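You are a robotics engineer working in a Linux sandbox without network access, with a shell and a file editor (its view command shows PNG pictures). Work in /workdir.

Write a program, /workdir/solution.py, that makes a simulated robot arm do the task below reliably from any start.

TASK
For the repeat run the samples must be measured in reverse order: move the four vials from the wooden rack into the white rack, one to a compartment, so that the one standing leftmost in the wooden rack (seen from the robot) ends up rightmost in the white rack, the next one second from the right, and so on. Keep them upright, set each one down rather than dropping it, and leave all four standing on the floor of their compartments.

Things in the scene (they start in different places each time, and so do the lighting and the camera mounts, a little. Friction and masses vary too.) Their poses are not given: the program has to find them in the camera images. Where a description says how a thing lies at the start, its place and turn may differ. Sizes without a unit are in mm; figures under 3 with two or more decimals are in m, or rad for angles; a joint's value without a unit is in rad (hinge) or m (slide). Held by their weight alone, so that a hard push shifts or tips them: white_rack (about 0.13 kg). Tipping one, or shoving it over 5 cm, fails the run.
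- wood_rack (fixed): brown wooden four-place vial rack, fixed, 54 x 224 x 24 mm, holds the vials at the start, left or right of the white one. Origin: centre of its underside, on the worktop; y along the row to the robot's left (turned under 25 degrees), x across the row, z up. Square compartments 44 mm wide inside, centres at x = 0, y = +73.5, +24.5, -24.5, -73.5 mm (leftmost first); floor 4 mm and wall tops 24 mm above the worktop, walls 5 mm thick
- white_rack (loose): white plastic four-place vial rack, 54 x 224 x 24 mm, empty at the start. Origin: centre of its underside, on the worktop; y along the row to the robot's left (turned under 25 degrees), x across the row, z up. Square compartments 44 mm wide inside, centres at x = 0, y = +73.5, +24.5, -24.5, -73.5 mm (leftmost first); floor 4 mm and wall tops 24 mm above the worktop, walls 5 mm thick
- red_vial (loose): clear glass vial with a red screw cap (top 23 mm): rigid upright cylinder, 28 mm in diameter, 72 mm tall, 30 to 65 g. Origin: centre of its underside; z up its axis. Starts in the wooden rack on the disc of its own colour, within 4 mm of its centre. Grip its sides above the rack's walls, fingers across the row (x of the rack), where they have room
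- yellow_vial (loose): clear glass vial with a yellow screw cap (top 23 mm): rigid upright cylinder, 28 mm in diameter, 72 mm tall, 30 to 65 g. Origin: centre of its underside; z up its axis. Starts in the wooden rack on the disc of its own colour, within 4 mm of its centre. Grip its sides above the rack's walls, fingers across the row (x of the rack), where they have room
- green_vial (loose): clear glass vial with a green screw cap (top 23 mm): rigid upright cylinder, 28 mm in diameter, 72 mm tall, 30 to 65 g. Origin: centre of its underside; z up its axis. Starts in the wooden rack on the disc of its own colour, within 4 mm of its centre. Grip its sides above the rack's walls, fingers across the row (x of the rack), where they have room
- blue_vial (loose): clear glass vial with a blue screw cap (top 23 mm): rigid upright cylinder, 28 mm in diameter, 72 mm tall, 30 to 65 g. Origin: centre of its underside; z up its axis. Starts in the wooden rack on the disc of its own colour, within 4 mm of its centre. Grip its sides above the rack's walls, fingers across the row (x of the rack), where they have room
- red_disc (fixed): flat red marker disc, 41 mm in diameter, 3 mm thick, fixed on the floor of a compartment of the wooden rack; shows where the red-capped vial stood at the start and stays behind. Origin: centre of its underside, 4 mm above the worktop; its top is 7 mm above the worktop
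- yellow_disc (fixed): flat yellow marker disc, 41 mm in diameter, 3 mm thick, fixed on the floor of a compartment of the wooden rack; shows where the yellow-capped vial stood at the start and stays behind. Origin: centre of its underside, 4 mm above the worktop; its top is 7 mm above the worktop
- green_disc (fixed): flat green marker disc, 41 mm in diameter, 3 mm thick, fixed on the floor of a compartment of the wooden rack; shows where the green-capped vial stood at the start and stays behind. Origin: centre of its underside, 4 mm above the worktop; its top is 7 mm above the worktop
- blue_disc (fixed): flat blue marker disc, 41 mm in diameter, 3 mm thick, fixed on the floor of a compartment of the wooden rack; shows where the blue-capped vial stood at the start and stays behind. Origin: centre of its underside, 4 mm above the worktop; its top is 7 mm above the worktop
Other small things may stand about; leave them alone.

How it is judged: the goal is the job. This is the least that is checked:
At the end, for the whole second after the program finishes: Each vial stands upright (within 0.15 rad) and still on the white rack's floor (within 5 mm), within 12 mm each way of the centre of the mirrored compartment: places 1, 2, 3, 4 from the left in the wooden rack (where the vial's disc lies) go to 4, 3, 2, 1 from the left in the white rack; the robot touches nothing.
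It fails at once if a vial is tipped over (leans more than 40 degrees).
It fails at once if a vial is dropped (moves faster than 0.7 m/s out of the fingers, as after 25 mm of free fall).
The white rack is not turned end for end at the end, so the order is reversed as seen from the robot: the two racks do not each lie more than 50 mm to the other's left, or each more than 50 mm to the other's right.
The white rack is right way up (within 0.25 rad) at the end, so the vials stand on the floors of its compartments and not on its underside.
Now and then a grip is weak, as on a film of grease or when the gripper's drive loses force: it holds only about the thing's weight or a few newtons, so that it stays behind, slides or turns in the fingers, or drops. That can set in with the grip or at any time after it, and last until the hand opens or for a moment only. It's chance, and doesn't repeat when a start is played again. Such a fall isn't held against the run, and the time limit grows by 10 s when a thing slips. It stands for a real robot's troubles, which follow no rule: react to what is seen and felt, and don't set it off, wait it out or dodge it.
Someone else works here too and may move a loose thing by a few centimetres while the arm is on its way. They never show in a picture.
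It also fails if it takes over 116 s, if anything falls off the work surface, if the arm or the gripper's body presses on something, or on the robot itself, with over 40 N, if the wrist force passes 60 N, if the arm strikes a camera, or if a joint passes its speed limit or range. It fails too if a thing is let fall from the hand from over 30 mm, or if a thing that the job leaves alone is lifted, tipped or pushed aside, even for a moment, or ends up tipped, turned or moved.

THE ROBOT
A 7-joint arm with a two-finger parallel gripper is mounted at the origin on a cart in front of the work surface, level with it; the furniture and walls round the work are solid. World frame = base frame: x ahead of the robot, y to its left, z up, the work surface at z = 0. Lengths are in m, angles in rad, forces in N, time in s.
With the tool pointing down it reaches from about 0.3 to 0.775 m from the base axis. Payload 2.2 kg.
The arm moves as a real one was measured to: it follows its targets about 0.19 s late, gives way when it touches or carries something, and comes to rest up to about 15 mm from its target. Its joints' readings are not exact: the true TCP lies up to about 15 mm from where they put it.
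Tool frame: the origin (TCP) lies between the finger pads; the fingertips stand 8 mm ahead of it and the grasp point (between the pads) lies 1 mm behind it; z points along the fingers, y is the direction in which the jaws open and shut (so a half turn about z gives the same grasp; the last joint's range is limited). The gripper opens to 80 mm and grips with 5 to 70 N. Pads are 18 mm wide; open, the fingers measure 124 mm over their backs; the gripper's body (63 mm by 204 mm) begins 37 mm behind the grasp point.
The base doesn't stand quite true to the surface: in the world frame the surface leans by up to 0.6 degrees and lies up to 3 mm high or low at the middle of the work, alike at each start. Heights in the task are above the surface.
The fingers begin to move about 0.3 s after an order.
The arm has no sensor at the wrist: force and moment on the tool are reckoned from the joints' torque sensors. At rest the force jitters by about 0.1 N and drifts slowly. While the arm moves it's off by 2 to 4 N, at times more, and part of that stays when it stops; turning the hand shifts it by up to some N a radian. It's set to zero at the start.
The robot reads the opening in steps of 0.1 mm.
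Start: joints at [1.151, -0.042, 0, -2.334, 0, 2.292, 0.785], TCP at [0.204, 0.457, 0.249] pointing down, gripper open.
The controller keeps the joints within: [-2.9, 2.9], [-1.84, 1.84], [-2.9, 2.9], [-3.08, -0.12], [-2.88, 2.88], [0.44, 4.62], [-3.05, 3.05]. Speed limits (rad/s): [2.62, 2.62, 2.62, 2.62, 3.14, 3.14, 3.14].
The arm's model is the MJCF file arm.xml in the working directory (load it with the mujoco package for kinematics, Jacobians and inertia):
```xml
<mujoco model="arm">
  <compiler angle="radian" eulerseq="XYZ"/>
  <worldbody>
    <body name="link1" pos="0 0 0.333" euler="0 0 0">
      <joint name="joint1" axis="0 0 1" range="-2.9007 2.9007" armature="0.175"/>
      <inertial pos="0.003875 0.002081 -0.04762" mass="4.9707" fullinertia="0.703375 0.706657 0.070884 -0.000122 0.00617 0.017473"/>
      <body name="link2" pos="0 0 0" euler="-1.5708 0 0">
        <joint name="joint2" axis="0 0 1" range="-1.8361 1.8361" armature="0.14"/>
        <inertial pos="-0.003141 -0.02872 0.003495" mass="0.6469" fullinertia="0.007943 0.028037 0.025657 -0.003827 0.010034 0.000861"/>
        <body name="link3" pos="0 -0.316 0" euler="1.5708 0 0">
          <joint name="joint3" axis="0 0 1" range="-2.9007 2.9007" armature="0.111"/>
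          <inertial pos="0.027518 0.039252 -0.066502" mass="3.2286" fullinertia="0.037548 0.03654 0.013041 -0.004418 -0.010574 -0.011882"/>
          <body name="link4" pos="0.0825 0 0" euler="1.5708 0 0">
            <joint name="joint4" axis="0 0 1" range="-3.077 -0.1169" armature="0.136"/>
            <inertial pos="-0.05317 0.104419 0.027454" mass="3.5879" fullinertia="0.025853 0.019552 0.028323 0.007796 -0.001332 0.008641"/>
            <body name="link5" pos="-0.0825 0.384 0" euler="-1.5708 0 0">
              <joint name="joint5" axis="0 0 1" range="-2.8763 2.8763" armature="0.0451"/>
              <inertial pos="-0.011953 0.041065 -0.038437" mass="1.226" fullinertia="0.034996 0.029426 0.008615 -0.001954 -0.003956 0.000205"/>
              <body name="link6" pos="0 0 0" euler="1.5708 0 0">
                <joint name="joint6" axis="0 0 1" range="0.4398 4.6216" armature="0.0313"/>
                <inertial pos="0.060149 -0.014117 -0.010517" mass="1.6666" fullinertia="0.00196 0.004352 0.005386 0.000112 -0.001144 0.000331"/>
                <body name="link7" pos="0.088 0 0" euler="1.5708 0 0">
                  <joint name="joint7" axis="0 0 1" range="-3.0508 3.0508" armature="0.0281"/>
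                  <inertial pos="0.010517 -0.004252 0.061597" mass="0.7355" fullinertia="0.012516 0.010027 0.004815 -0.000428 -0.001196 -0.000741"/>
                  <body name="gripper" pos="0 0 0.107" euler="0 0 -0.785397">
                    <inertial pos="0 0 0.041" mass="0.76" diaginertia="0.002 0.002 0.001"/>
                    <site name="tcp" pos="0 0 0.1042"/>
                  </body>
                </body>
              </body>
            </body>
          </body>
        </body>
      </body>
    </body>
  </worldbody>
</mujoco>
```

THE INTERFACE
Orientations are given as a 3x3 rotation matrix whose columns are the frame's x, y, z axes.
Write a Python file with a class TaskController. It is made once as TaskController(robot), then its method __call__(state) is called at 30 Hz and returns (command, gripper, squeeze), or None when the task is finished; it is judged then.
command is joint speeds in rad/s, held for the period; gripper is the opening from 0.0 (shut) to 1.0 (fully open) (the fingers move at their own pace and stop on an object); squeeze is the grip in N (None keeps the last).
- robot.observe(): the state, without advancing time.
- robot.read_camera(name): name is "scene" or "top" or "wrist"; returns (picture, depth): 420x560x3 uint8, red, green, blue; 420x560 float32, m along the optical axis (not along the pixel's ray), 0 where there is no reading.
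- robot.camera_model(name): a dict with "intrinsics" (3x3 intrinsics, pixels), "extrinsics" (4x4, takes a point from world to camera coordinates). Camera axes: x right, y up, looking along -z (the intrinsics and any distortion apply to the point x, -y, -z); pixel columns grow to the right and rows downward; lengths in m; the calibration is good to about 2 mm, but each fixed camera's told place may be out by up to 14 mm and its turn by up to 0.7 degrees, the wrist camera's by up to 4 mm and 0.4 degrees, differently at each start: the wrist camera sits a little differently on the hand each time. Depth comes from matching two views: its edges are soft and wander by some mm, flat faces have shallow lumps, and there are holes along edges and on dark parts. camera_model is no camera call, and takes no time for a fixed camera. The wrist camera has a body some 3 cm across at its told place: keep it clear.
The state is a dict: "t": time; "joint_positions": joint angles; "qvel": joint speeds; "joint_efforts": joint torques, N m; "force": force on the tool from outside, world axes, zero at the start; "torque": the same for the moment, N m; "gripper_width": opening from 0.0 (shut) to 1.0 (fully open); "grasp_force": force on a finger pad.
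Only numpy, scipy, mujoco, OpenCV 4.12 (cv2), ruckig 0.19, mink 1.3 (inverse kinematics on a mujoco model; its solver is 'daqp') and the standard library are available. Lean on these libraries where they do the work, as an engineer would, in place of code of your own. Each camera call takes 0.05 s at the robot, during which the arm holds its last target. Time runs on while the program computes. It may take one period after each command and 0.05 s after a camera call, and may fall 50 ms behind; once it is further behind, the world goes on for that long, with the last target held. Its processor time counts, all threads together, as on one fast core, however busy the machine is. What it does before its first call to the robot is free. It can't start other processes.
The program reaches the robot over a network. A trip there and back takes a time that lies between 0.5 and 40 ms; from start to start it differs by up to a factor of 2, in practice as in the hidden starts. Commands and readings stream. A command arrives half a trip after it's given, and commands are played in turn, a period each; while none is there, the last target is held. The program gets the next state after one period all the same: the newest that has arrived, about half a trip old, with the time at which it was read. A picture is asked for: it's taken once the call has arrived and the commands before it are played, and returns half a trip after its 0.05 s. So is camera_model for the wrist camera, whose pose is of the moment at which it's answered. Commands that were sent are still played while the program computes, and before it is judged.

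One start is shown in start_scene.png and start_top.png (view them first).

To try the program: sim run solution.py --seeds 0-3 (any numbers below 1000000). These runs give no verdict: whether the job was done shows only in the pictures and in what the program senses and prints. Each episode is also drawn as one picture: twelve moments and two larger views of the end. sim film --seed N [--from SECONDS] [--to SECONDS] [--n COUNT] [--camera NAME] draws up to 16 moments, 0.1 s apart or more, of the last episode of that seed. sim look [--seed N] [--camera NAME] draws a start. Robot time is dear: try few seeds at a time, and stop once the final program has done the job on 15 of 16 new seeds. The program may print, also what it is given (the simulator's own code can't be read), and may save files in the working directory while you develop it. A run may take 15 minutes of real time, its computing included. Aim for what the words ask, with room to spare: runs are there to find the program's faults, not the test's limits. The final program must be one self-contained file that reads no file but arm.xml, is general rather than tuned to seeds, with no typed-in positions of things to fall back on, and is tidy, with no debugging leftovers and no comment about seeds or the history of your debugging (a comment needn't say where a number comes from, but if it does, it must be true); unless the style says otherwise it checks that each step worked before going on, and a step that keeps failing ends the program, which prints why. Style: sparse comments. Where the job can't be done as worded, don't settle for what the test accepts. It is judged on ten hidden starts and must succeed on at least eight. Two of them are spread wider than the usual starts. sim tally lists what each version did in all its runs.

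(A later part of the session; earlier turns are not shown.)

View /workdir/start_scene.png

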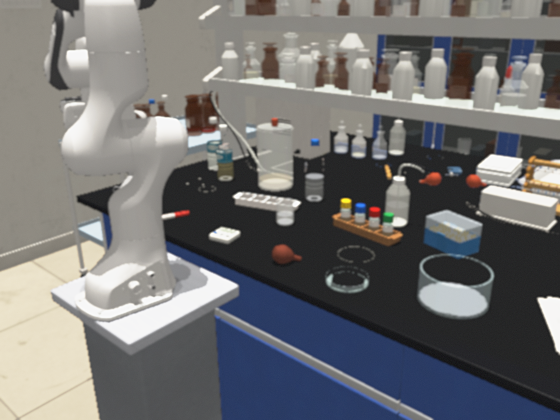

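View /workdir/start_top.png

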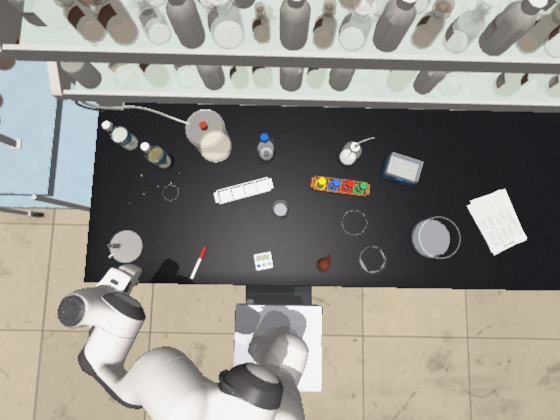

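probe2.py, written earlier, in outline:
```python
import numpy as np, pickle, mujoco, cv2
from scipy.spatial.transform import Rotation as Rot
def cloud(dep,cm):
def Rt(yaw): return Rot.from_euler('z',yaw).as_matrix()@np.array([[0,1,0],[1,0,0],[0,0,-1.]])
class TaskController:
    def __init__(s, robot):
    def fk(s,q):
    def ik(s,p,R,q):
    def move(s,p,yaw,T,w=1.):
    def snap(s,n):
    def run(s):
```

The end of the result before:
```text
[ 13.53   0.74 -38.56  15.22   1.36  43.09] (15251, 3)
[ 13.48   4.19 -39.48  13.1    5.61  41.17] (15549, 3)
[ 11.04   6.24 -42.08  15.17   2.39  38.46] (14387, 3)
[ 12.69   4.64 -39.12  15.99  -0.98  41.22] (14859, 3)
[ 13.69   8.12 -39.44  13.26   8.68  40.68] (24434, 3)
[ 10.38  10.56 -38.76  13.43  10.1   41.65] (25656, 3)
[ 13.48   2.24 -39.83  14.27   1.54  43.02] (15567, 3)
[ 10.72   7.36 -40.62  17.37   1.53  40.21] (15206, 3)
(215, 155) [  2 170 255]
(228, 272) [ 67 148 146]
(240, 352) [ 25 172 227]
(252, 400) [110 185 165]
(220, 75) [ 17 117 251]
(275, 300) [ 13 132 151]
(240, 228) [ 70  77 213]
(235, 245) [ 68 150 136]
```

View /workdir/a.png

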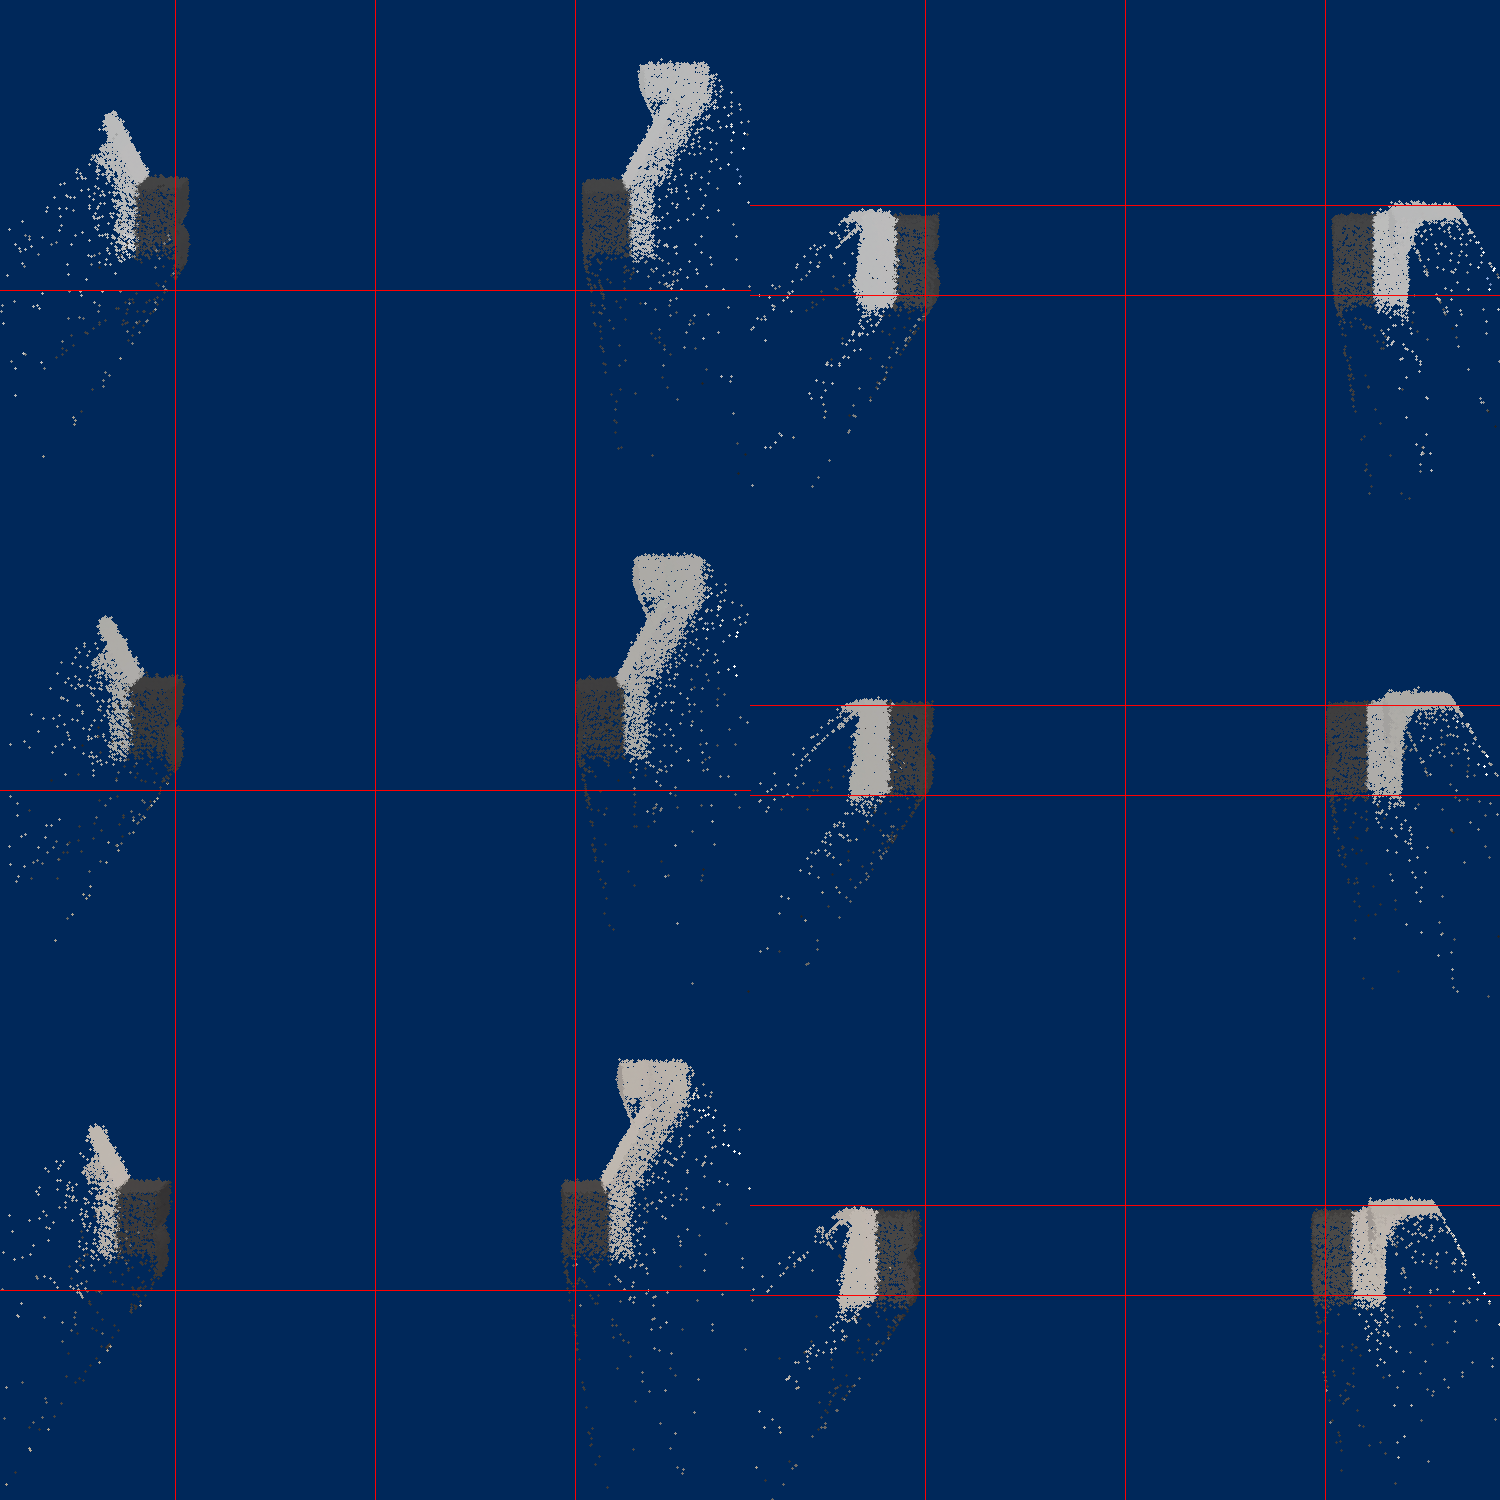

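```bash
cd /workdir; cat > v5.py <<'E'
import pickle,numpy as np,cv2,mujoco
from probe2 import cloud
np.set_printoptions(precision=2,suppress=True,linewidth=200)
m=mujoco.MjModel.from_xml_path('arm.xml');dd=mujoco.MjData(m)
R=[]
for i in range(8):
    d=pickle.load(open(f'd/p{i}.pkl','rb'))
    im,dep,cm=d['wrist']
    dd.qpos[:]=d['state']['joint_positions'];mujoco.mj_forward(m,dd)
    P=(cloud(dep,cm)-dd.site_xpos[0])@dd.site_xmat[0].reshape(3,3)*1e3
    r=[]
    for s in (-1,1):
        k=(dep>0)&(abs(P[...,0])<20)&(abs(s*P[...,1]-45)<15)&(P[...,2]>-22)&(P[...,2]<6)
        V=im.max(-1)[k];f=P[k];th=cv2.threshold(V,0,255,cv2.THRESH_OTSU)[0];f=f[V<=th]
        r+=[np.percentile(f[:,0],90),s*np.percentile(s*f[:,1],3),np.percentile(f[:,2],3),th]
    print(np.array(r));R.append(r)
print(np.mean(R,0))
log,pics=pickle.load(open('d/m.pkl','rb'))
for n,(im,dep,cm),st in pics:
    dd.qpos[:]=st['joint_positions'];mujoco.mj_forward(m,dd)
    T=np.eye(4);T[:3,:3]=dd.site_xmat[0].reshape(3,3);T[:3,3]=dd.site_xpos[0]
    print(n,(np.linalg.inv(T)@np.linalg.inv(cm['extrinsics']))[:3].ravel()*1e3)
E
python v5.py; python -c "
import mink,inspect;print(inspect.signature(mink.solve_ik),inspect.signature(mink.FrameTask.__init__))"
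```

```text
[  6.04 -37.74 -13.97 125.     6.34  41.81 -13.58 125.  ]
[  8.58 -38.94 -13.98 102.     8.68  40.62 -13.78 116.  ]
[  6.85 -41.62 -13.4  114.     7.13  37.67 -13.38 124.  ]
[  5.24 -38.84 -11.73 128.     5.15  40.76 -12.11 146.  ]
[  8.47 -39.21  -9.3  122.     8.8   40.42  -9.29 125.  ]
[ 10.69 -38.41  -9.98 109.    10.55  41.36 -10.2  107.  ]
[  8.16 -38.06 -15.12 119.     8.39  41.61 -14.96 121.  ]
[  7.91 -40.47 -13.05  91.     8.45  39.09 -13.23  95.  ]
[  7.74 -39.16 -12.57 113.75   7.94  40.42 -12.57 119.88]
a [  -0.21  927.77  373.14   80.68 1000.      0.4    -0.44   24.23   -0.56  373.14 -927.77  -85.97]
b [  -0.2   927.77  373.15   80.68 1000.      0.4    -0.44   24.23   -0.56  373.15 -927.77  -85.96]
c [  -0.19  927.77  373.15   80.68 1000.      0.39   -0.45   24.22   -0.56  373.15 -927.77  -85.97]
d [  -0.19  927.77  373.14   80.69 1000.      0.39   -0.45   24.23   -0.57  373.14 -927.77  -85.97]
e [  -0.19  927.77  373.15   80.68 1000.      0.38   -0.45   24.22   -0.56  373.15 -927.77  -85.97]
f [  -0.2   927.77  373.15   80.68 1000.      0.4    -0.45   24.23   -0.56  373.15 -927.77  -85.97]
g [  -0.2   927.77  373.15   80.68 1000.      0.39   -0.44   24.22   -0.56  373.15 -927.77  -85.97]
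h [  -0.18  927.77  373.14   80.69 1000.      0.37   -0.44   24.23   -0.55  373.14 -927.77  -85.97]
i [  -0.19  927.78  373.14   80.69 1000.      0.38   -0.45   24.23   -0.56  373.14 -927.78  -85.97]
(configuration: mink.configuration.Configuration, tasks: Sequence[mink.tasks.task.BaseTask], dt: float, solver: str, damping: float = 1e-12, safety_break: bool = False, limits: Optional[Sequence[mink.limits.limit.Limit]] = None, constraints: Optional[Sequence[mink.tasks.task.Task]] = None, **kwargs) -> numpy.ndarray (self, frame_name: 'str | int', frame_type: 'str', position_cost: 'npt.ArrayLike', orientation_cost: 'npt.ArrayLike', gain: 'float' = 1.0, lm_damping: 'float' = 0.0)
```

```bash
cd /workdir; cat > solution.py <<'E'
"""Move four vials from the wooden rack into the white rack, in reverse order.

The top camera gives the layout and a map of the things to keep clear of. The wrist camera
guides and checks every grip and set-down. A hand pose is (x, y, z, yaw, tilt): at yaw 0 the
jaws open along world x with the camera on the left; tilt leans the hand about the jaw axis.
"""
from dataclasses import dataclass

import cv2
import mink
import mujoco
import numpy as np
import ruckig
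from scipy import ndimage
from scipy.optimize import least_squares

DT = 1 / 30
UP = np.array([0.0, 0.0, 1.0])

SLOT_Y = np.array([0.0735, 0.0245, -0.0245, -0.0735])
RACK_HALF = np.array([0.027, 0.112])
WALL_X, WALL_Y = 0.0245, np.arange(-2, 3) * 0.049
WALL_TOP, RACK_FLOOR, DISC_TOP = 0.024, 0.004, 0.007
RADIUS, LENGTH, CAP = 0.014, 0.072, 0.023
HUES = {"red": (0, 7), "yellow": (28, 8), "green": (67, 16), "blue": (109, 13)}

JAW_MAX, JAW_OPEN, SQUEEZE = 0.080, 0.046, 25.0
PAD_CORNER = np.array([0.0085, 0.0, -0.0125])
FRICTION_PLAY = np.array([10, 11, 11, 12, 12, 16, 14]) * 1e-3
SPEED_LIMIT = 0.75 * np.array([2.62] * 4 + [3.14] * 3)

HOVER = 0.112
CARRY = 0.094
ROOMY, TIGHT = 0.020, 0.002
FAST, GENTLE, CREEP = 0.35, 0.12, 0.04
TRIES = 5


class Retry(Exception):
    """A step did not work, and the hand is empty."""


class Failure(Exception):
    """The job cannot go on."""


def turn(angle):
    c, s = np.cos(angle), np.sin(angle)
    return np.array([[c, -s], [s, c]])


def orientation(pose):
    cy, sy, ct, st = np.cos(pose[3]), np.sin(pose[3]), np.cos(pose[4]), np.sin(pose[4])
    return np.array([[-sy * ct, cy, sy * st], [cy * ct, sy, -cy * st], [-st, 0, -ct]])


def at_height(pose, z):
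    return np.r_[pose[:2], z, pose[3:]]


def unit(v):
    return v / np.linalg.norm(v)


@dataclass
class Rack:
    xy: np.ndarray
    yaw: float
    z: float = 0.0

    def local(self, points):
        return (points[..., :2] - self.xy) @ turn(self.yaw)

    def covers(self, points, margin=0.0):
        return (np.abs(self.local(points)) < RACK_HALF + margin).all(-1)

    def slot(self, index):
        return np.r_[self.xy + turn(self.yaw)[:, 1] * SLOT_Y[index], self.z + RACK_FLOOR]


@dataclass
class Vial:
    top: np.ndarray
    axis: np.ndarray

    @property
    def base(self):
        return self.top - LENGTH * self.axis

    @property
    def lean(self):
        return np.arccos(np.clip(self.axis[2], -1, 1))

    def placed(self, position, rotation):
        return Vial(position + rotation @ self.top, rotation @ self.axis)

    def distance(self, points):
        """Signed distance from the vial's surface."""
        d = self.top - points
        along = d @ self.axis
        side = np.linalg.norm(d - along[..., None] * self.axis, axis=-1) - RADIUS
        end = np.abs(along - LENGTH / 2) - LENGTH / 2
        return np.hypot(np.maximum(side, 0), np.maximum(end, 0)) + np.minimum(np.maximum(side, end), 0)


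def back_project(depth, intrinsics, camera):
    rows, cols = np.indices(depth.shape, dtype=np.float32)
    x = (cols - np.float32(intrinsics[0, 2])) / np.float32(intrinsics[0, 0])
    y = (rows - np.float32(intrinsics[1, 2])) / np.float32(intrinsics[1, 1])
    camera = camera.astype(np.float32)
    return np.stack([x * depth, -y * depth, -depth], -1) @ camera[:3, :3].T + camera[:3, 3]


class View:
    """A picture as world points, with their heights above the worktop."""

    def __init__(self, picture, depth, intrinsics, camera):
        self.valid = depth > 0
        self.points = back_project(depth, intrinsics, camera)
        self.hsv = cv2.cvtColor(picture, cv2.COLOR_RGB2HSV)
        self.plane = self.fit_worktop()
        self.height = self.points[..., 2] - self.worktop(self.points)

    def fit_worktop(self):
        p = self.points[::6, ::6][(self.valid & (self.hsv[..., 2] < 110))[::6, ::6]].astype(float)
        p = p[(np.abs(p[:, 2]) < 0.05) & (p[:, 0] > 0.25) & (p[:, 0] < 0.9) & (np.abs(p[:, 1]) < 0.6)]
        if len(p) < 100:
            raise Retry("the worktop is not in view")
        design = np.c_[p[:, :2], np.ones(len(p))]
        plane = np.array([0, 0, np.median(p[:, 2])])
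        for band in (0.012, 0.006, 0.004, 0.003):
            near = np.abs(design @ plane - p[:, 2]) < band
            plane = np.linalg.lstsq(design[near], p[near, 2], rcond=None)[0]
        return plane

    def worktop(self, p):
        return self.plane[0] * p[..., 0] + self.plane[1] * p[..., 1] + self.plane[2]

    def coloured(self, colour):
        hue, spread = HUES[colour]
        off = np.abs((self.hsv[..., 0].astype(np.int16) - hue + 90) % 180 - 90)
        return self.valid & (off <= spread) & (self.hsv[..., 1] > 85) & (self.hsv[..., 2] > 45)

    def around(self, centre, reach):
        return (self.valid & (np.abs(self.points[..., 0] - centre[0]) < reach)
                & (np.abs(self.points[..., 1] - centre[1]) < reach))


def rasterise(xy, values, origin, shape, cell):
    index = np.round((xy - origin) / cell).astype(int)
    inside = ((index >= 0) & (index < shape)).all(1)
    flat = np.ravel_multi_index(index[inside].T, shape)
    total = np.bincount(flat, values[inside], np.prod(shape)).reshape(shape).astype(np.float32)
    count = np.bincount(flat, minlength=np.prod(shape)).reshape(shape).astype(np.float32)
    return cv2.GaussianBlur(total, (0, 0), 0.8) / (cv2.GaussianBlur(count, (0, 0), 0.8) + 0.01)


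def match_rack(evidence, origin, cell, template, yaws):
    """The rack pose at which template(x, y) best fits the evidence, and its score."""
    half = np.array([int(0.10 / cell), int(0.135 / cell)])
    grid = (np.moveaxis(np.indices(2 * half + 1), 0, -1) - half) * cell
    best = (-np.inf, None)
    for yaw in yaws:
        local = np.abs(grid @ turn(yaw))
        pattern = template(local[..., 0], local[..., 1]).astype(np.float32)
        scores = cv2.matchTemplate(evidence, pattern, cv2.TM_CCORR) / pattern[pattern > 0].sum()
        peak = np.unravel_index(scores.argmax(), scores.shape)
        if scores[peak] > best[0]:
            best = (scores[peak], Rack(origin + (peak + half) * cell, yaw))
    return best


def footprint(x, y):
    outside = np.maximum(x - RACK_HALF[0], y - RACK_HALF[1])
    inner, ring = outside < 0, (outside >= 0) & (outside < 0.018)
    return inner - ring * (inner.sum() / ring.sum())


def wall_distance(x, y):
    """Distance from the middle lines of a rack's walls, for x, y >= 0."""
    long_wall = np.hypot(x - WALL_X, np.maximum(y - WALL_Y[-1], 0))
    nearest = np.minimum(np.round(y / WALL_Y[3]) * WALL_Y[3], WALL_Y[-1])
    return np.minimum(long_wall, np.hypot(np.maximum(x - WALL_X, 0), y - nearest))


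def walls(x, y):
    d = wall_distance(x, y)
    handle = (x < 0.022) & (y > WALL_Y[-1]) & (y < RACK_HALF[1] + 0.003)
    return (d < 0.003) - 0.3 * ((d > 0.005) & ~handle & (x < 0.042) & (y < 0.13))


def find_racks(view):
    """The wooden and the white rack in the top camera's picture."""
    origin, shape, cell = np.array([0.20, -0.65]), (225, 434), 0.003
    saturation, value = view.hsv[..., 1] / 255, view.hsv[..., 2] / 255
    cues = {"wooden": saturation * value * (view.height < 0.095),
            "white": (1 - saturation) * value * (view.height < 0.04)}
    seen = view.valid & (np.abs(view.height) < 0.3)
    racks = []
    for name, cue in cues.items():
        evidence = rasterise(view.points[seen][:, :2], cue[seen], origin, shape, cell)
        score, rack = match_rack(evidence, origin, cell, footprint, np.radians(np.arange(-36, 37, 2)))
        if score < 0.15:
            raise Retry(f"cannot see the {name} rack")
        racks.append(rack)
    return racks


def read_order(view, wood):
    """Cap colours in the wooden rack, leftmost first."""
    order = [None] * 4
    above = wood.covers(view.points, 0.005) & (view.height > 0.045) & (view.height < 0.1)
    for colour in HUES:
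        caps = view.points[above & view.coloured(colour)]
        if len(caps) >= 5:
            order[np.abs(np.median(wood.local(caps)[:, 1]) - SLOT_Y).argmin()] = colour
    if None in order:
        raise Retry(f"cannot tell the order of the vials: {order}")
    return order


def fit_rack(view, guess):
    """A rack near the guess, from its wall tops in the wrist camera's picture."""
    cell, shape = 0.002, (191, 231)
    origin = guess.xy - cell * (np.array(shape) // 2)
    near = view.around(guess.xy, 0.23)
    tops = near & (np.abs(view.height - WALL_TOP) < 0.003) & (view.hsv[..., 2] > 45)
    seen = tops | (near & (view.height < 0.012))
    evidence = rasterise(view.points[seen][:, :2], 2.0 * tops[seen] - 1, origin, shape, cell)
    _, rack = match_rack(evidence, origin, cell, walls, guess.yaw + np.radians(np.arange(-24, 25, 3)))
    points = view.points[tops].astype(float)
    points = points[::len(points) // 2000 + 1]

    def misfit(p, chosen):
        return wall_distance(*np.abs(Rack(p[:2], p[2]).local(chosen)).T)

    p = np.r_[rack.xy, rack.yaw]
    for band in (0.006, 0.004):
        on_wall = (misfit(p, points) < band) & (np.abs(Rack(p[:2], p[2]).local(points)[:, 1]) < 0.093)
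        if on_wall.sum() < 150:
            return None
        p = least_squares(misfit, p, args=(points[on_wall],), x_scale=[1, 1, 10], max_nfev=12).x
    rack = Rack(p[:2], p[2], view.worktop(p))
    under = view.points[seen]
    under_walls = wall_distance(*np.abs(rack.local(under)).T) < 0.002
    return rack if tops[seen][under_walls].mean() > 0.75 else None


def fit_vial(points, guess, upright):
    """Fit the vial's shape to points on it; None if they do not fit."""
    points = points[::len(points) // 1200 + 1].astype(float)
    across = np.linalg.svd(guess.axis[None])[2][1:]

    def vial(p):
        return Vial(p[:3], guess.axis if upright else unit(guess.axis + 30 * p[3:] @ across))

    start = guess.top if upright else np.r_[guess.top, 0, 0]
    fit = least_squares(lambda p: vial(p).distance(points), start.astype(float),
                        loss="cauchy", f_scale=0.001, x_scale=0.01, max_nfev=25)
    return vial(fit.x) if np.median(np.abs(fit.fun)) < 0.0015 else None


def find_standing(view, colour, near, reach=0.07):
    caps = view.coloured(colour) & view.around(near, reach) & (view.height > 0.05) & (view.height < 0.11)
    if caps.sum() < 100:
        return None
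    points = view.points[caps]
    top = np.percentile(points[:, 2], 85)
    centre = np.median(points[points[:, 2] > top - 0.003], axis=0)
    vial = fit_vial(points, Vial(centre, UP), upright=True)
    return vial if vial and vial.top[2] - view.worktop(vial.top) > LENGTH - 0.005 else None


def find_held(view, colour, position, rotation, guess):
    """The vial between the fingers, in the tool frame."""
    near = view.around(position, 0.09) & (view.height > WALL_TOP + 0.004)
    points = (view.points[near] - position) @ rotation
    between = (np.abs(points[:, 1]) < RADIUS - 0.002) & (guess.distance(points) < 0.03)
    is_cap = view.coloured(colour)[near] & between
    if is_cap.sum() < 100:
        return None
    top = guess.top + guess.axis * np.percentile((points[is_cap] - guess.top) @ guess.axis, 90)
    vial = Vial(top, guess.axis)
    for band in (0.012, 0.004):
        vial = vial and fit_vial(points[between & (vial.distance(points) < band)], vial, upright=False)
    return vial


def box(x, y, z, step):
    """Points on a box's faces."""
    axes = [np.linspace(a, b, int(np.ceil((b - a) / step)) + 1) for a, b in (x, y, z)]
    points = np.stack(np.meshgrid(*axes, indexing="ij"), -1)
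    outer = np.ones(points.shape[:3], bool)
    outer[1:-1, 1:-1, 1:-1] = False
    return points[outer]


def hand_shape(camera):
    """Points on the open fingers, the gripper's body, the camera and the wrist, in the tool frame."""
    gap = JAW_OPEN / 2
    finger = np.r_[box((-0.009, 0.009), (gap, gap + 0.015), (-0.014, 0.008), 0.008),
                   box((-0.011, 0.011), (gap + 0.004, gap + 0.026), (-0.038, -0.014), 0.011)]
    body = box((-0.0315, 0.0315), (-0.102, 0.102), (-0.105, -0.038), 0.012)
    lens = camera + box(*[(-0.017, 0.017)] * 3, 0.017)
    wrist = box((-0.045, 0.07), (-0.045, 0.045), (-0.21, -0.105), 0.025)
    return np.r_[finger, finger * [1, -1, 1], body, lens, wrist]


class Clutter:
    """Distance from everything on the bench but the racks and vials, in the top camera's frame."""
    ORIGIN, SHAPE, CELL = np.array([0.18, -0.66, 0.0]), (170, 330, 75), 0.004

    def __init__(self, view, racks, arm_points):
        on_arm = np.zeros(view.valid.shape, bool)
        high = view.valid & (view.height > 0.15)
        on_arm[high] = (np.linalg.norm(view.points[high][:, None] - arm_points, axis=-1) < 0.15).any(1)
        solid = view.valid & (view.height > 0.014) & ~ndimage.binary_dilation(on_arm, iterations=6)
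        for rack in racks:
            solid &= ~(rack.covers(view.points, 0.012) & (view.height < 0.1))
        solid = ndimage.binary_opening(solid, np.ones((2, 2)))
        index = np.round((view.points[solid][:, :2] - self.ORIGIN[:2]) / self.CELL).astype(int)
        inside = ((index >= 0) & (index < self.SHAPE[:2])).all(1)
        heights = np.full(self.SHAPE[:2], -1.0)
        np.maximum.at(heights, tuple(index[inside].T), view.height[solid][inside])
        free = np.arange(self.SHAPE[2]) * self.CELL > ndimage.grey_closing(heights, 3)[..., None]
        self.field = ndimage.distance_transform_edt(free, self.CELL).astype(np.float32)

    def distance(self, points):
        index = (points.reshape(-1, 3) - self.ORIGIN) / self.CELL
        return ndimage.map_coordinates(self.field, index.T, order=1, mode="nearest").reshape(points.shape[:-1])


def trajectory(waypoints, speed):
    """Poses, one per period, through the waypoints with slightly rounded corners."""
    legs, start = [], 0.0
    for step in np.diff(waypoints, axis=0):
        length = max(np.linalg.norm(step[:3]), 0.3 * np.abs(step[3:]).max())
        if length < 1e-5:
            continue
        request, leg = ruckig.InputParameter(1), ruckig.Trajectory(1)
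        request.current_position, request.target_position = [0.0], [length]
        request.max_velocity, request.max_acceleration, request.max_jerk = [speed], [0.9], [6.0]
        ruckig.Ruckig(1).calculate(request, leg)
        legs.append((start, leg, step / length))
        start += max(leg.duration - 0.2, leg.duration / 2)
    end = max((begin + leg.duration for begin, leg, _ in legs), default=0.0)
    times = np.arange(1, end / DT + 2) * DT
    poses = np.tile(waypoints[0], (len(times), 1))
    for begin, leg, direction in legs:
        poses += np.outer([leg.at_time(t)[0][0] for t in np.clip(times - begin, 0, leg.duration)], direction)
    return poses


class Arm:
    """Follows hand poses, making up for the friction in the joints. Its moves are generators."""

    def __init__(self):
        self.model = mujoco.MjModel.from_xml_path("arm.xml")
        self.data = mujoco.MjData(self.model)
        self.config = mink.Configuration(self.model)
        self.reach = mink.FrameTask("tcp", "site", position_cost=1.0, orientation_cost=0.5)
        self.posture = mink.PostureTask(self.model, cost=[0, 0, 0.01, 0, 0, 0, 0])
        self.posture.set_target(np.zeros(7))
        self.limits = [mink.ConfigurationLimit(self.model, min_distance_from_limits=0.06)]
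        self.play, self.trim = np.zeros(7), np.zeros(7)
        self.jaws = JAW_MAX

    def begin(self, state):
        self.state = state
        self.wanted = state["joint_positions"].copy()
        self.sent = self.wanted.copy()
        position, rotation = self.tool()
        self.pose = np.r_[position, np.arctan2(rotation[1, 1], rotation[0, 1]), 0.0]

    def tool(self):
        self.data.qpos[:] = self.state["joint_positions"]
        mujoco.mj_kinematics(self.model, self.data)
        return self.data.site_xpos[0].copy(), self.data.site_xmat[0].reshape(3, 3).copy()

    def skeleton(self):
        tip = self.tool()[0]
        joints = np.vstack([self.data.xpos, tip])
        return np.linspace(joints[:-1], joints[1:], 4).reshape(-1, 3)

    @property
    def width(self):
        return self.state["gripper_width"] * JAW_MAX

    def solve(self, pose, q, steps=2):
        self.config.update(q)
        self.reach.set_target(
            mink.SE3.from_rotation_and_translation(mink.SO3.from_matrix(orientation(pose)), pose[:3]))
        for _ in range(steps):
            v = mink.solve_ik(self.config, [self.reach, self.posture], 1.0, "daqp", 1e-5, limits=self.limits)
            self.config.integrate_inplace(v, 1.0)
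        return self.config.q

    def command(self):
        speeds = np.clip((self.wanted + self.play + self.trim - self.sent) / DT, -SPEED_LIMIT, SPEED_LIMIT)
        self.sent += speeds * DT
        return speeds, self.jaws / JAW_MAX, SQUEEZE

    def aim(self, pose):
        q = self.solve(pose, self.wanted)
        self.play = np.clip(self.play + 5 * (q - self.wanted), -FRICTION_PLAY, FRICTION_PLAY)
        self.pose, self.wanted = pose, q

    def follow(self, poses, stop=lambda: False):
        """False if stop() cut the move short."""
        for pose in poses:
            if stop():
                return False
            self.aim(pose)
            yield
        for tick in range(20):
            if stop():
                return False
            if tick >= 8 and np.abs(self.state["qvel"]).max() < 0.02:
                break
            yield
        return True

    def move(self, pose, speed, stop=lambda: False):
        return (yield from self.follow(trajectory([self.pose, pose], speed), stop))

    def converge(self, tolerance=0.0012):
        for _ in range(24):
            if np.linalg.norm(self.tool()[0] - self.pose[:3]) < tolerance:
                break
            error = self.wanted - self.state["joint_positions"]
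            self.trim = np.clip(self.trim + 3 * DT * error, -0.03, 0.03)
            yield

    def wait(self, seconds):
        for _ in range(round(seconds / DT)):
            yield

    def pushed(self, limit):
        """A test for a force above the limit, counted from now."""
        rest = self.state["force"].copy()
        return lambda: np.linalg.norm(self.state["force"] - rest) > limit

    def set_jaws(self, width):
        self.jaws = width
        last, still = self.width, 0
        for tick in range(50):
            yield
            still = still + 1 if abs(self.width - last) < 0.0003 else 0
            last = self.width
            if abs(self.width - width) < 0.002 or (tick > 14 and still >= 3):
                return


class TaskController:
    def __init__(self, robot):
        self.robot = robot
        self.arm = Arm()
        self.arm.begin(robot.observe())
        self.held = None
        self.script = self.run()

    def __call__(self, state):
        self.arm.state = state
        try:
            next(self.script)
        except StopIteration:
            return None
        except (Failure, Retry) as error:
            print(f"Stopped: {error}")
            return None
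        return self.arm.command()

    def say(self, text):
        print(f"{self.arm.state['t']:5.1f} s  {text}")

    # Seeing

    def tool_matrix(self):
        matrix = np.eye(4)
        matrix[:3, 3], matrix[:3, :3] = self.arm.tool()
        return matrix

    def calibrate_wrist(self):
        """Correct the wrist camera's told place by where it sees the open finger pads."""
        model = self.robot.camera_model("wrist")
        self.intrinsics = model["intrinsics"]
        self.mount = np.linalg.inv(model["extrinsics"] @ self.tool_matrix())
        picture, depth = self.robot.read_camera("wrist")
        points, corners = back_project(depth, self.intrinsics, self.mount), []
        for side in (-1, 1):
            finger = (depth > 0) & (np.abs(points - [0, side * 0.045, -0.008]) < [0.02, 0.015, 0.014]).all(-1)
            if finger.sum() < 300:
                raise Retry("the wrist camera cannot see the fingers")
            value = picture[finger].max(-1)
            pad = points[finger][value <= cv2.threshold(value, 0, 255, cv2.THRESH_OTSU)[0]]
            corners.append([np.percentile(pad[:, 0], 90), side * np.percentile(side * pad[:, 1], 3),
                            np.percentile(pad[:, 2], 3)])
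        self.mount[:3, 3] += np.clip(PAD_CORNER - np.mean(corners, axis=0), -0.005, 0.005)
        self.hand = hand_shape(self.mount[:3, 3])

    def look(self):
        picture, depth = self.robot.read_camera("wrist")
        self.arm.state = self.robot.observe()
        return View(picture, depth, self.intrinsics, self.tool_matrix() @ self.mount)

    def overview(self):
        model = self.robot.camera_model("top")
        return View(*self.robot.read_camera("top"), model["intrinsics"], np.linalg.inv(model["extrinsics"]))

    def read_layout(self):
        self.calibrate_wrist()
        view = self.overview()
        self.wood, self.white = find_racks(view)
        self.order = read_order(view, self.wood)
        self.clutter = Clutter(view, (self.wood, self.white), self.arm.skeleton())
        self.anchors = np.zeros((1, 4))
        self.vials = {}
        yield

    def survey(self):
        """See both racks from the wrist, and tie the top camera's map to the arm's frame."""
        white = yield from self.inspect(self.white, "white")
        wood = yield from self.inspect(self.wood, "wooden")
        wood_shift, white_shift = wood.xy - self.wood.xy, white.xy - self.white.xy
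        if np.linalg.norm(white_shift - wood_shift) > 0.015:
            white_shift = wood_shift
        self.anchors = np.array(sorted([(wood.xy[1], *wood_shift, wood.z), (white.xy[1], *white_shift, white.z)]))
        self.wood, self.white = wood, white
        self.vials = {colour: Vial(wood.slot(i) + UP * (LENGTH + DISC_TOP - RACK_FLOOR), UP)
                      for i, colour in enumerate(self.order)}

    def inspect(self, rack, name):
        """Go where the whole rack is in view and measure it."""
        for along in (-0.01, 0.03, -0.04):
            yield from self.travel(self.viewpoint(rack.xy + along * turn(rack.yaw)[:, 1], rack.yaw))
            seen = fit_rack(self.look(), rack)
            if seen:
                return seen
        raise Failure(f"cannot find the {name} rack")

    def update_white(self, rack):
        """Take a new measurement of the white rack; the vials in it go along."""
        for vial in self.vials.values():
            if self.white.covers(vial.top):
                vial.top[:2] = rack.xy + turn(rack.yaw) @ self.white.local(vial.top)
        self.white = rack

    # Planning

    def shift(self, y):
        """Where the map's origin lies in the arm's frame, at each y."""
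        return np.stack([np.interp(y, self.anchors[:, 0], column) for column in self.anchors.T[1:]], -1)

    def worktop(self, point):
        return self.shift(point[1])[2]

    def room(self, poses, ignore=None):
        """The hand's clearance in each pose. Vials are well measured, so a gap to one counts double."""
        poses = np.asarray(poses)
        rotations = np.array([orientation(pose) for pose in poses])
        points = self.hand @ rotations.transpose(0, 2, 1) + poses[:, None, :3]
        room = self.clutter.distance(points - self.shift(poses[:, 1])[:, None]).min(1)
        for colour, vial in self.vials.items():
            if colour != ignore:
                near = np.linalg.norm(points - vial.top, axis=-1) < LENGTH
                gaps = np.full(near.shape, np.inf)
                gaps[near] = vial.distance(points[near])
                room = np.minimum(room, 2 * gaps.min(1))
        return room

    def viewpoint(self, xy, yaw):
        poses = [np.r_[xy - [back, 0], 0.18, yaw, 0.0] for back in np.arange(0, 0.16, 0.02)]
        return poses[np.minimum(self.room(poses), 0.05).argmax()]

    def best_turn(self, point, tilt, rack, colour):
        """The hand pose at a point that has room and is nearest to across the row: pose, room, merit."""
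        offsets = np.radians(np.arange(-75, 76, 5))
        poses = [np.r_[point, rack.yaw + offset, tilt] for offset in offsets]
        room = self.room(poses, colour)
        merit = np.minimum(room, ROOMY) - 0.004 * np.abs(offsets) - (room < TIGHT)
        best = merit.argmax()
        return poses[best], room[best], merit[best]

    def plan_grip(self, colour, slot):
        """A grip that has room both where the vial stands and where it goes."""
        top, goal = self.vials[colour].top, self.white.slot(slot) + LENGTH * UP
        source = self.white if self.white.covers(top) else self.wood
        best = (-np.inf, None, 0.0)
        for tilt in np.radians([0, 12, -12, 24, -24]):
            below = (0.020 - 0.017 * abs(tilt)) * UP
            pose, room, merit = self.best_turn(top - below, tilt, source, colour)
            _, goal_room, goal_merit = self.best_turn(goal - below, tilt, self.white, colour)
            merit = min(merit, goal_merit) - 0.012 * abs(tilt)
            if merit > best[0]:
                best = (merit, pose, min(room, goal_room))
            if best[0] > 0.85 * ROOMY:
                break
        return best

    def travel(self, goal, ignore=None, stop=lambda: False):
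        """Go to a pose above the vials, bending the way towards the robot where things stand in it."""
        start = self.arm.pose
        need = min(1.5 * ROOMY, 0.9 * self.room([start, goal], ignore).min())
        best = (-np.inf, None)
        for limit in max(start[0], goal[0]) - np.arange(0, 0.21, 0.03):
            vias = [np.r_[min(pose[0], limit), pose[1:]] for pose in (start, goal)]
            poses = trajectory([start, *vias, goal], FAST)
            room = self.room(poses[::2], ignore).min()
            if room > best[0]:
                best = (room, poses)
            if room >= need:
                break
        if best[0] < min(need, TIGHT):
            raise Failure("there is no free way for the hand")
        bumped = self.arm.pushed(20)
        arrived = yield from self.arm.follow(best[1], lambda: stop() or bumped())
        if bumped():
            yield from self.arm.move(start, GENTLE)
            raise Failure("the hand ran into something")
        return arrived

    # Handling

    def rise(self, height):
        yield from self.arm.move(at_height(self.arm.pose, self.worktop(self.arm.pose) + height), FAST)

    def let_go(self):
        yield from self.arm.set_jaws(JAW_OPEN)
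        self.held = None
        if self.arm.width < 2 * RADIUS + 0.008:
            raise Failure("the gripper does not open")
        yield from self.rise(HOVER)

    def lost(self):
        return self.arm.width < 2 * RADIUS - 0.005

    def held_vial(self):
        return self.held.placed(*self.arm.tool())

    def check_hold(self, colour, view):
        """Measure the vial in the fingers; returns how far it has moved in them."""
        seen = None if self.lost() else find_held(view, colour, *self.arm.tool(), self.held)
        if seen is None:
            raise Failure("lost")
        moved = np.linalg.norm(seen.base - self.held.base)
        self.held = seen
        return moved

    def pick(self, colour, slot):
        arm = self.arm
        arm.jaws = JAW_OPEN
        for _ in range(TRIES):
            _, grip, room = self.plan_grip(colour, slot)
            if room < TIGHT:
                raise Failure(f"there is no room for the hand to move the {colour} vial")
            expected = self.vials[colour].top
            yield from self.travel(at_height(grip, self.worktop(grip) + HOVER))
            vial = find_standing(self.look(), colour, expected)
            if vial is None:
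                raise Retry(f"the {colour} vial is not where it was")
            self.vials[colour] = vial
            if np.linalg.norm(vial.top - expected) < 0.008:
                break
        else:
            raise Retry(f"the {colour} vial does not stay in one place")
        below = expected - grip[:3]
        grip[:3] = vial.top - below
        way = trajectory([arm.pose, at_height(grip, arm.pose[2]), grip], GENTLE)
        if not (yield from arm.follow(way, arm.pushed(8))):
            yield from self.rise(HOVER)
            raise Retry(f"the hand touched something on its way to the {colour} vial")
        yield from arm.converge()
        vial = find_standing(self.look(), colour, vial.top)
        if vial is None or np.linalg.norm(vial.top - below - grip[:3]) > 0.007:
            yield from self.rise(HOVER)
            raise Retry(f"the {colour} vial is not between the fingers")
        if np.linalg.norm(vial.top - below - arm.tool()[0]) > 0.002:
            yield from arm.move(np.r_[vial.top - below, grip[3:]], CREEP)
            yield from arm.converge()
        self.vials[colour] = vial
        yield from arm.set_jaws(0.0)
        if abs(arm.width - 2 * RADIUS) > 0.004:
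            yield from self.let_go()
            raise Retry(f"the fingers missed the {colour} vial")
        position, rotation = arm.tool()
        self.held = Vial((vial.top - position) @ rotation * [1, 0, 1], unit(UP @ rotation * [1, 0, 1]))
        yield from self.rise(CARRY + LENGTH - below[2])
        self.check_hold(colour, self.look())

    def holding_at(self, base, yaw):
        """The hand pose that stands the held vial upright on a point."""
        pose = np.r_[base, yaw, np.arctan2(-self.held.axis[0], -self.held.axis[2])]
        pose[:3] -= orientation(pose) @ self.held.base
        return pose

    def place(self, colour, slot):
        arm = self.arm
        for _ in range(TRIES):
            spot = self.white.slot(slot)
            pose = self.holding_at(spot, self.white.yaw)
            pose, room, _ = self.best_turn(pose[:3], pose[4], self.white, colour)
            yaw = pose[3]
            yield from self.travel(self.holding_at(spot + (CARRY - RACK_FLOOR) * UP, yaw), colour, self.lost)
            if not self.confirm_spot(colour, slot, 0.008):
                self.update_white((yield from self.inspect(self.white, "white")))
                continue
            above = self.holding_at(self.white.slot(slot) + (WALL_TOP + 0.006) * UP, yaw)
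            way = trajectory([arm.pose, at_height(above, arm.pose[2]), above], GENTLE)
            if (yield from arm.follow(way, arm.pushed(8))):
                yield from arm.converge()
                if self.confirm_spot(colour, slot, 0.006) and (yield from self.set_down(self.white.slot(slot), yaw)):
                    self.vials[colour] = Vial(self.held_vial().top, UP)
                    yield from self.let_go()
                    return
            yield from self.rise(CARRY + (arm.pose[:3] - self.held_vial().base)[2])
        raise Failure(f"cannot set the {colour} vial down in the white rack")

    def confirm_spot(self, colour, slot, tolerance):
        view = self.look()
        self.check_hold(colour, view)
        rack = fit_rack(view, self.white)
        if rack is None or np.linalg.norm(rack.slot(slot) - self.white.slot(slot)) > tolerance:
            return False
        self.update_white(rack)
        return True

    def set_down(self, spot, yaw):
        """Lower the held vial onto a spot; True if it ends up at that height."""
        arm = self.arm
        pose = self.holding_at(spot - 0.002 * UP, yaw)
        way = trajectory([arm.pose, at_height(pose, arm.pose[2]), pose], CREEP)
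        if not (yield from arm.follow(way, arm.pushed(6))):
            yield from arm.move(at_height(arm.pose, arm.tool()[0][2]), GENTLE)
        return self.held_vial().base[2] - spot[2] < 0.003

    def in_place(self, vial, slot):
        offset = self.white.local(vial.top) - [0, SLOT_Y[slot]]
        return np.abs(offset).max() < 0.010 and abs(vial.base[2] - self.white.slot(slot)[2]) < 0.004

    def retried(self, step):
        for _ in range(TRIES):
            try:
                return (yield from step())
            except Retry as error:
                self.say(error)
                reason = error
                yield
        raise Failure(f"{TRIES} tries failed, the last because {reason}")

    def transfer(self, colour, slot):
        yield from self.pick(colour, slot)
        yield from self.place(colour, slot)
        vial = find_standing(self.look(), colour, self.vials[colour].top)
        if vial is None:
            raise Retry(f"the {colour} vial is not standing where it was put")
        self.vials[colour] = vial
        if not self.in_place(vial, slot):
            raise Retry(f"the {colour} vial is not in its compartment")
        self.say(f"the {colour} vial stands in place {slot + 1}")

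    def run(self):
        yield from self.retried(self.read_layout)
        self.say(f"order in the wooden rack: {', '.join(self.order)}")
        yield from self.retried(self.survey)
        for i, colour in enumerate(self.order):
            yield from self.retried(lambda: self.transfer(colour, 3 - i))
        self.say("done")
E
cat > tail.py <<'E'

import pickle as _pk, os as _os, time as _tm
_Base=TaskController
class TaskController(_Base):
    def __init__(s,robot):
        s.L=[];s.P=[];rc=robot.read_camera
        class R:
            observe=staticmethod(robot.observe);camera_model=staticmethod(robot.camera_model)
            @staticmethod
            def read_camera(n):
                s.last=rc(n);return s.last
        super().__init__(R)
    def look(s):
        import sys
        v=super().look()
        s.P.append(dict(t=s.arm.state['t'],who=sys._getframe(1).f_code.co_name,pic=s.last,K=s.intrinsics,cam=s.tool_matrix()@s.mount,tool=s.arm.tool(),
            white=(s.white.xy,s.white.yaw),wood=(s.wood.xy,s.wood.yaw),held=s.held and (s.held.top,s.held.axis),vials={k:v.top.copy() for k,v in s.vials.items()}))
        return v
    def plan_grip(s,c,k,*a):
        r=super().plan_grip(c,k,*a);s.say(f'  plan {c} yaw {np.degrees(r[1][3]):.0f} tilt {np.degrees(r[1][4]):.0f} room {r[2]*1e3:.0f}');return r
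    def set_down(s,spot,yaw):
        f=s.arm.state['force'].copy()
        r=yield from super().set_down(spot,yaw)
        s.say(f'  down yaw {np.degrees(yaw):.0f} err {np.round((s.held_vial().base-spot)*1e3,1)} dF {np.round(s.arm.state["force"]-f,1)} held {np.round(s.held.top*1e3,1)} {np.round(s.held.axis,3)}');return r
    def in_place(s,v,k):
        s.say(f'  off {np.round((s.white.local(v.top)-[0,SLOT_Y[k]])*1e3,1)} z {(v.base[2]-s.white.slot(k)[2])*1e3:.1f}');return super().in_place(v,k)
    def __call__(s,st):
        try: r=super().__call__(st)
        except Exception:
            import traceback;print(traceback.format_exc());r=None
        s.L.append((st,s.arm.pose.copy(),s.arm.tool()[0],s.arm.wanted.copy(),s.arm.trim.copy(),s.arm.jaws))
        if r is None:
            n='d/r_%s_%d.pkl'%(''.join(c[0] for c in s.order),_tm.time()%1e5);print(n,np.round(s.anchors*1e3,1).tolist())
            _pk.dump((s.L,s.P),open(n,'wb'))
        return r
E
cat > off.py <<'E'
import pickle,time,numpy as np
from solution import *
np.set_printoptions(precision=4,suppress=True)
arm=Arm()
for i in range(8):
    d=pickle.load(open(f'd/p{i}.pkl','rb'));im,dep,cm=d['top'];t=time.time()
    v=View(im,dep,cm['intrinsics'],np.linalg.inv(cm['extrinsics']));r=find_racks(v);o=read_order(v,r[0]);t1=time.time()
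    arm.begin(d['state']);c=Clutter(v,r,arm.skeleton());t2=time.time()
    s=TaskController.__new__(TaskController);s.wood,s.white=r;s.clutter=c;s.anchors=np.zeros((1,4));s.hand=hand_shape(np.array([.081,.024,-.086]))
    s.vials={k:Vial(s.wood.slot(j)+UP*.075,UP) for j,k in enumerate(o)}
    print(r,o,'%.2f %.2f'%(t1-t,t2-t1))
    for j,k in enumerate(o):
        t=time.time();m,p,room=s.plan_grip(k,3-j);print('   ',np.degrees(p[3]-s.wood.yaw).round(),np.degrees(p[4]).round(),'%.1f'%(room*1e3),'%.2f'%(time.time()-t));s.vials[k]=Vial(s.white.slot(3-j)+UP*.072,UP)
log,pics=pickle.load(open('d/m.pkl','rb'))
for n,(im,dep,cm),st in pics:
    t=time.time();v=View(im,dep,cm['intrinsics'],np.linalg.inv(cm['extrinsics']));t1=time.time()
    g=Rack(np.array([.545,.2]),-.42) if n<'g' else Rack(np.array([.545,-.2]),.18)
    print(n,fit_rack(v,g),v.plane,'%.3f %.3f'%(t1-t,time.time()-t1))
    if n<'g':
        print([ (x.top if (x:=find_standing(v,c,g.xy,.12)) else None) for c in HUES])
E
OMP_NUM_THREADS=1 python off.py
```

```text
[Rack(xy=array([0.539, 0.181]), yaw=np.float64(-0.3839724354387525), z=0.0), Rack(xy=array([ 0.557, -0.167]), yaw=np.float64(0.17453292519943295), z=0.0)] ['red', 'green', 'yellow', 'blue'] 0.15 1.92
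    -5.0 0.0 19.7 0.01
    0.0 0.0 37.1 0.01
    0.0 0.0 37.1 0.01
    0.0 0.0 37.1 0.01
[Rack(xy=array([ 0.557, -0.236]), yaw=np.float64(0.06981317007977318), z=0.0), Rack(xy=array([0.446, 0.196]), yaw=np.float64(-0.2792526803190927), z=0.0)] ['red', 'blue', 'yellow', 'green'] 0.14 1.15
    0.0 0.0 37.1 0.01
    0.0 0.0 31.3 0.01
    0.0 0.0 22.6 0.01
    0.0 0.0 22.7 0.01
[Rack(xy=array([ 0.485, -0.185]), yaw=np.float64(0.3490658503988659), z=0.0), Rack(xy=array([0.509, 0.247]), yaw=np.float64(-0.06981317007977318), z=0.0)] ['yellow', 'red', 'blue', 'green'] 0.13 0.72
    0.0 0.0 37.1 0.01
    0.0 0.0 37.1 0.01
    0.0 0.0 37.1 0.01
    0.0 0.0 37.1 0.01
[Rack(xy=array([0.491, 0.283]), yaw=np.float64(-0.3141592653589793), z=0.0), Rack(xy=array([ 0.602, -0.197]), yaw=np.float64(-0.3490658503988659), z=0.0)] ['green', 'red', 'blue', 'yellow'] 0.14 0.74
    0.0 0.0 26.5 0.01
    0.0 0.0 24.8 0.01
    0.0 0.0 23.6 0.01
    0.0 0.0 27.7 0.01
[Rack(xy=array([0.446, 0.301]), yaw=np.float64(-0.3490658503988659), z=0.0), Rack(xy=array([ 0.593, -0.254]), yaw=np.float64(-0.2792526803190927), z=0.0)] ['blue', 'green', 'yellow', 'red'] 0.15 1.79
    0.0 0.0 22.3 0.01
    0.0 0.0 20.2 0.01
    0.0 -12.0 17.0 0.06
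    0.0 0.0 22.3 0.01
[Rack(xy=array([ 0.545, -0.239]), yaw=np.float64(-0.17453292519943295), z=0.0), Rack(xy=array([0.527, 0.322]), yaw=np.float64(-0.3839724354387525), z=0.0)] ['green', 'blue', 'yellow', 'red'] 0.13 0.77
    0.0 0.0 34.2 0.01
    0.0 0.0 30.1 0.01
    0.0 0.0 30.1 0.01
    0.0 0.0 37.1 0.01
[Rack(xy=array([0.584, 0.166]), yaw=np.float64(-0.10471975511965978), z=0.0), Rack(xy=array([ 0.617, -0.119]), yaw=np.float64(-0.13962634015954636), z=0.0)] ['red', 'yellow', 'blue', 'green'] 0.15 1.64
    -30.0 -24.0 18.0 0.06
    -15.0 0.0 20.0 0.01
    0.0 0.0 33.1 0.01
    0.0 0.0 21.3 0.01
[Rack(xy=array([ 0.521, -0.278]), yaw=np.float64(-0.20943951023931956), z=0.0), Rack(xy=array([0.5 , 0.34]), yaw=np.float64(0.2792526803190927), z=0.0)] ['yellow', 'blue', 'red', 'green'] 0.14 1.06
    0.0 0.0 37.1 0.01
    0.0 0.0 37.1 0.01
    0.0 0.0 37.1 0.01
    0.0 0.0 37.1 0.01
a Rack(xy=array([0.5355, 0.1792]), yaw=np.float64(-0.373514966076146), z=np.float64(0.008699640818287876)) [ 0.0035 -0.0078  0.0083] 0.010 0.182
[array([0.5665, 0.2485, 0.0872]), array([0.5274, 0.1544, 0.0878]), array([0.5447, 0.2   , 0.0875]), array([0.5105, 0.1082, 0.0882])]
b Rack(xy=array([0.5364, 0.178 ]), yaw=np.float64(-0.3722451953611479), z=np.float64(0.00882832999870098)) [ 0.0035 -0.0078  0.0083] 0.008 0.187
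[array([0.5647, 0.2476, 0.0874]), array([0.5268, 0.1538, 0.088 ]), array([0.5437, 0.1994, 0.0877]), array([0.5101, 0.1073, 0.0882])]
c Rack(xy=array([0.5364, 0.179 ]), yaw=np.float64(-0.37503917580886664), z=np.float64(0.00868879217735672)) [ 0.0032 -0.0073  0.0083] 0.011 0.189
[array([0.565 , 0.2479, 0.0872]), array([0.527 , 0.154 , 0.0878]), array([0.5437, 0.1997, 0.0875]), array([0.5103, 0.1079, 0.0879])]
d Rack(xy=array([0.5365, 0.1787]), yaw=np.float64(-0.37456642827740555), z=np.float64(0.00870937994086346)) [ 0.0033 -0.0073  0.0083] 0.010 0.190
[array([0.565 , 0.2478, 0.0873]), array([0.527 , 0.154 , 0.0878]), array([0.5438, 0.1997, 0.0876]), array([0.5102, 0.1079, 0.0879])]
e Rack(xy=array([0.5366, 0.1787]), yaw=np.float64(-0.37591058185914733), z=np.float64(0.008727911692281659)) [ 0.0033 -0.0072  0.0083] 0.009 0.192
[array([0.565 , 0.2478, 0.0873]), array([0.5273, 0.1539, 0.0879]), array([0.5439, 0.1995, 0.0876]), None]
f Rack(xy=array([0.5362, 0.1778]), yaw=np.float64(-0.37537605977585925), z=np.float64(0.008930496148350654)) [ 0.0037 -0.0084  0.0084] 0.009 0.186
[array([0.5649, 0.2469, 0.0875]), array([0.5269, 0.1533, 0.088 ]), array([0.5436, 0.1989, 0.0877]), array([0.5375, 0.1108, 0.122 ])]
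g Rack(xy=array([ 0.5564, -0.1705]), yaw=np.float64(0.1962359882753205), z=np.float64(0.011142479742138816)) [ 0.0023 -0.0209  0.0063] 0.010 0.190
h Rack(xy=array([ 0.557 , -0.1696]), yaw=np.float64(0.19682658342339437), z=np.float64(0.010893696984204698)) [ 0.0028 -0.0197  0.006 ] 0.009 0.193
i Rack(xy=array([ 0.5572, -0.169 ]), yaw=np.float64(0.19885599101349524), z=np.float64(0.010783226190538082)) [ 0.0027 -0.019   0.006 ] 0.008 0.209
```

```bash
cd /workdir; python - <<'E'
s=open('solution.py').read()
s=s.replace("""    return vial if vial and vial.top[2] - view.worktop(vial.top) > LENGTH - 0.005 else None
""","""    if vial is None or np.linalg.norm(vial.top - centre) > RADIUS or abs(vial.top[2] - top) > 0.004:
        return None
    return vial if vial.top[2] - view.worktop(vial.top) > LENGTH - 0.005 else None
""")
open('solution.py','w').write(s)
E
cat solution.py tail.py > dev.py; sim run dev.py --seeds 0
```

```text
seed 0: ran (43.55 s, 2.58 s of it while the program computed)
  peaks (forces smoothed over 0.04 s; joint_speed as a share of its limit): {'wrist_N': 6.68, 'joint_speed': 0.39}
  printed:
      1.0 s  order in the wooden rack: red, green, yellow, blue
      6.2 s    plan red yaw -21 tilt 0 room 20
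     19.0 s    down yaw 26 err [12.2  8.9 22. ] dF [0.  0.2 2. ] held [  1.1  -0.6 -19. ] [-0.002 -0.004 -1.   ]
     24.3 s    down yaw 26 err [-1.5  1.3  6.1] dF [ 0.7 -1.6  1.1] held [  1.   -0.4 -19. ] [-0.002 -0.002 -1.   ]
     30.1 s    down yaw 26 err [10.1  5.5 21.9] dF [-1.   0.6 -1. ] held [  1.1  -0.6 -19. ] [-0.003 -0.003 -1.   ]
     35.4 s    down yaw 26 err [2.5 1.6 6.7] dF [-0.4 -0.9 -0.2] held [  1.1  -0.5 -19. ] [-0.001  0.001 -1.   ]
     41.2 s    down yaw 26 err [10.5  3.1 21.7] dF [-0.8  0.8  2.2] held [  1.1  -0.6 -19. ] [-0.001 -0.001 -1.   ]
    Stopped: cannot set the red vial down in the white rack
    d/r_rgyb_17869.pkl [[-168.3, -2.3, -1.3, 10.2], [180.3, -3.9, -0.7, 7.4]]
seed 0 drawn, picture: /workdir/pics/film_10_0.png
1 run
```

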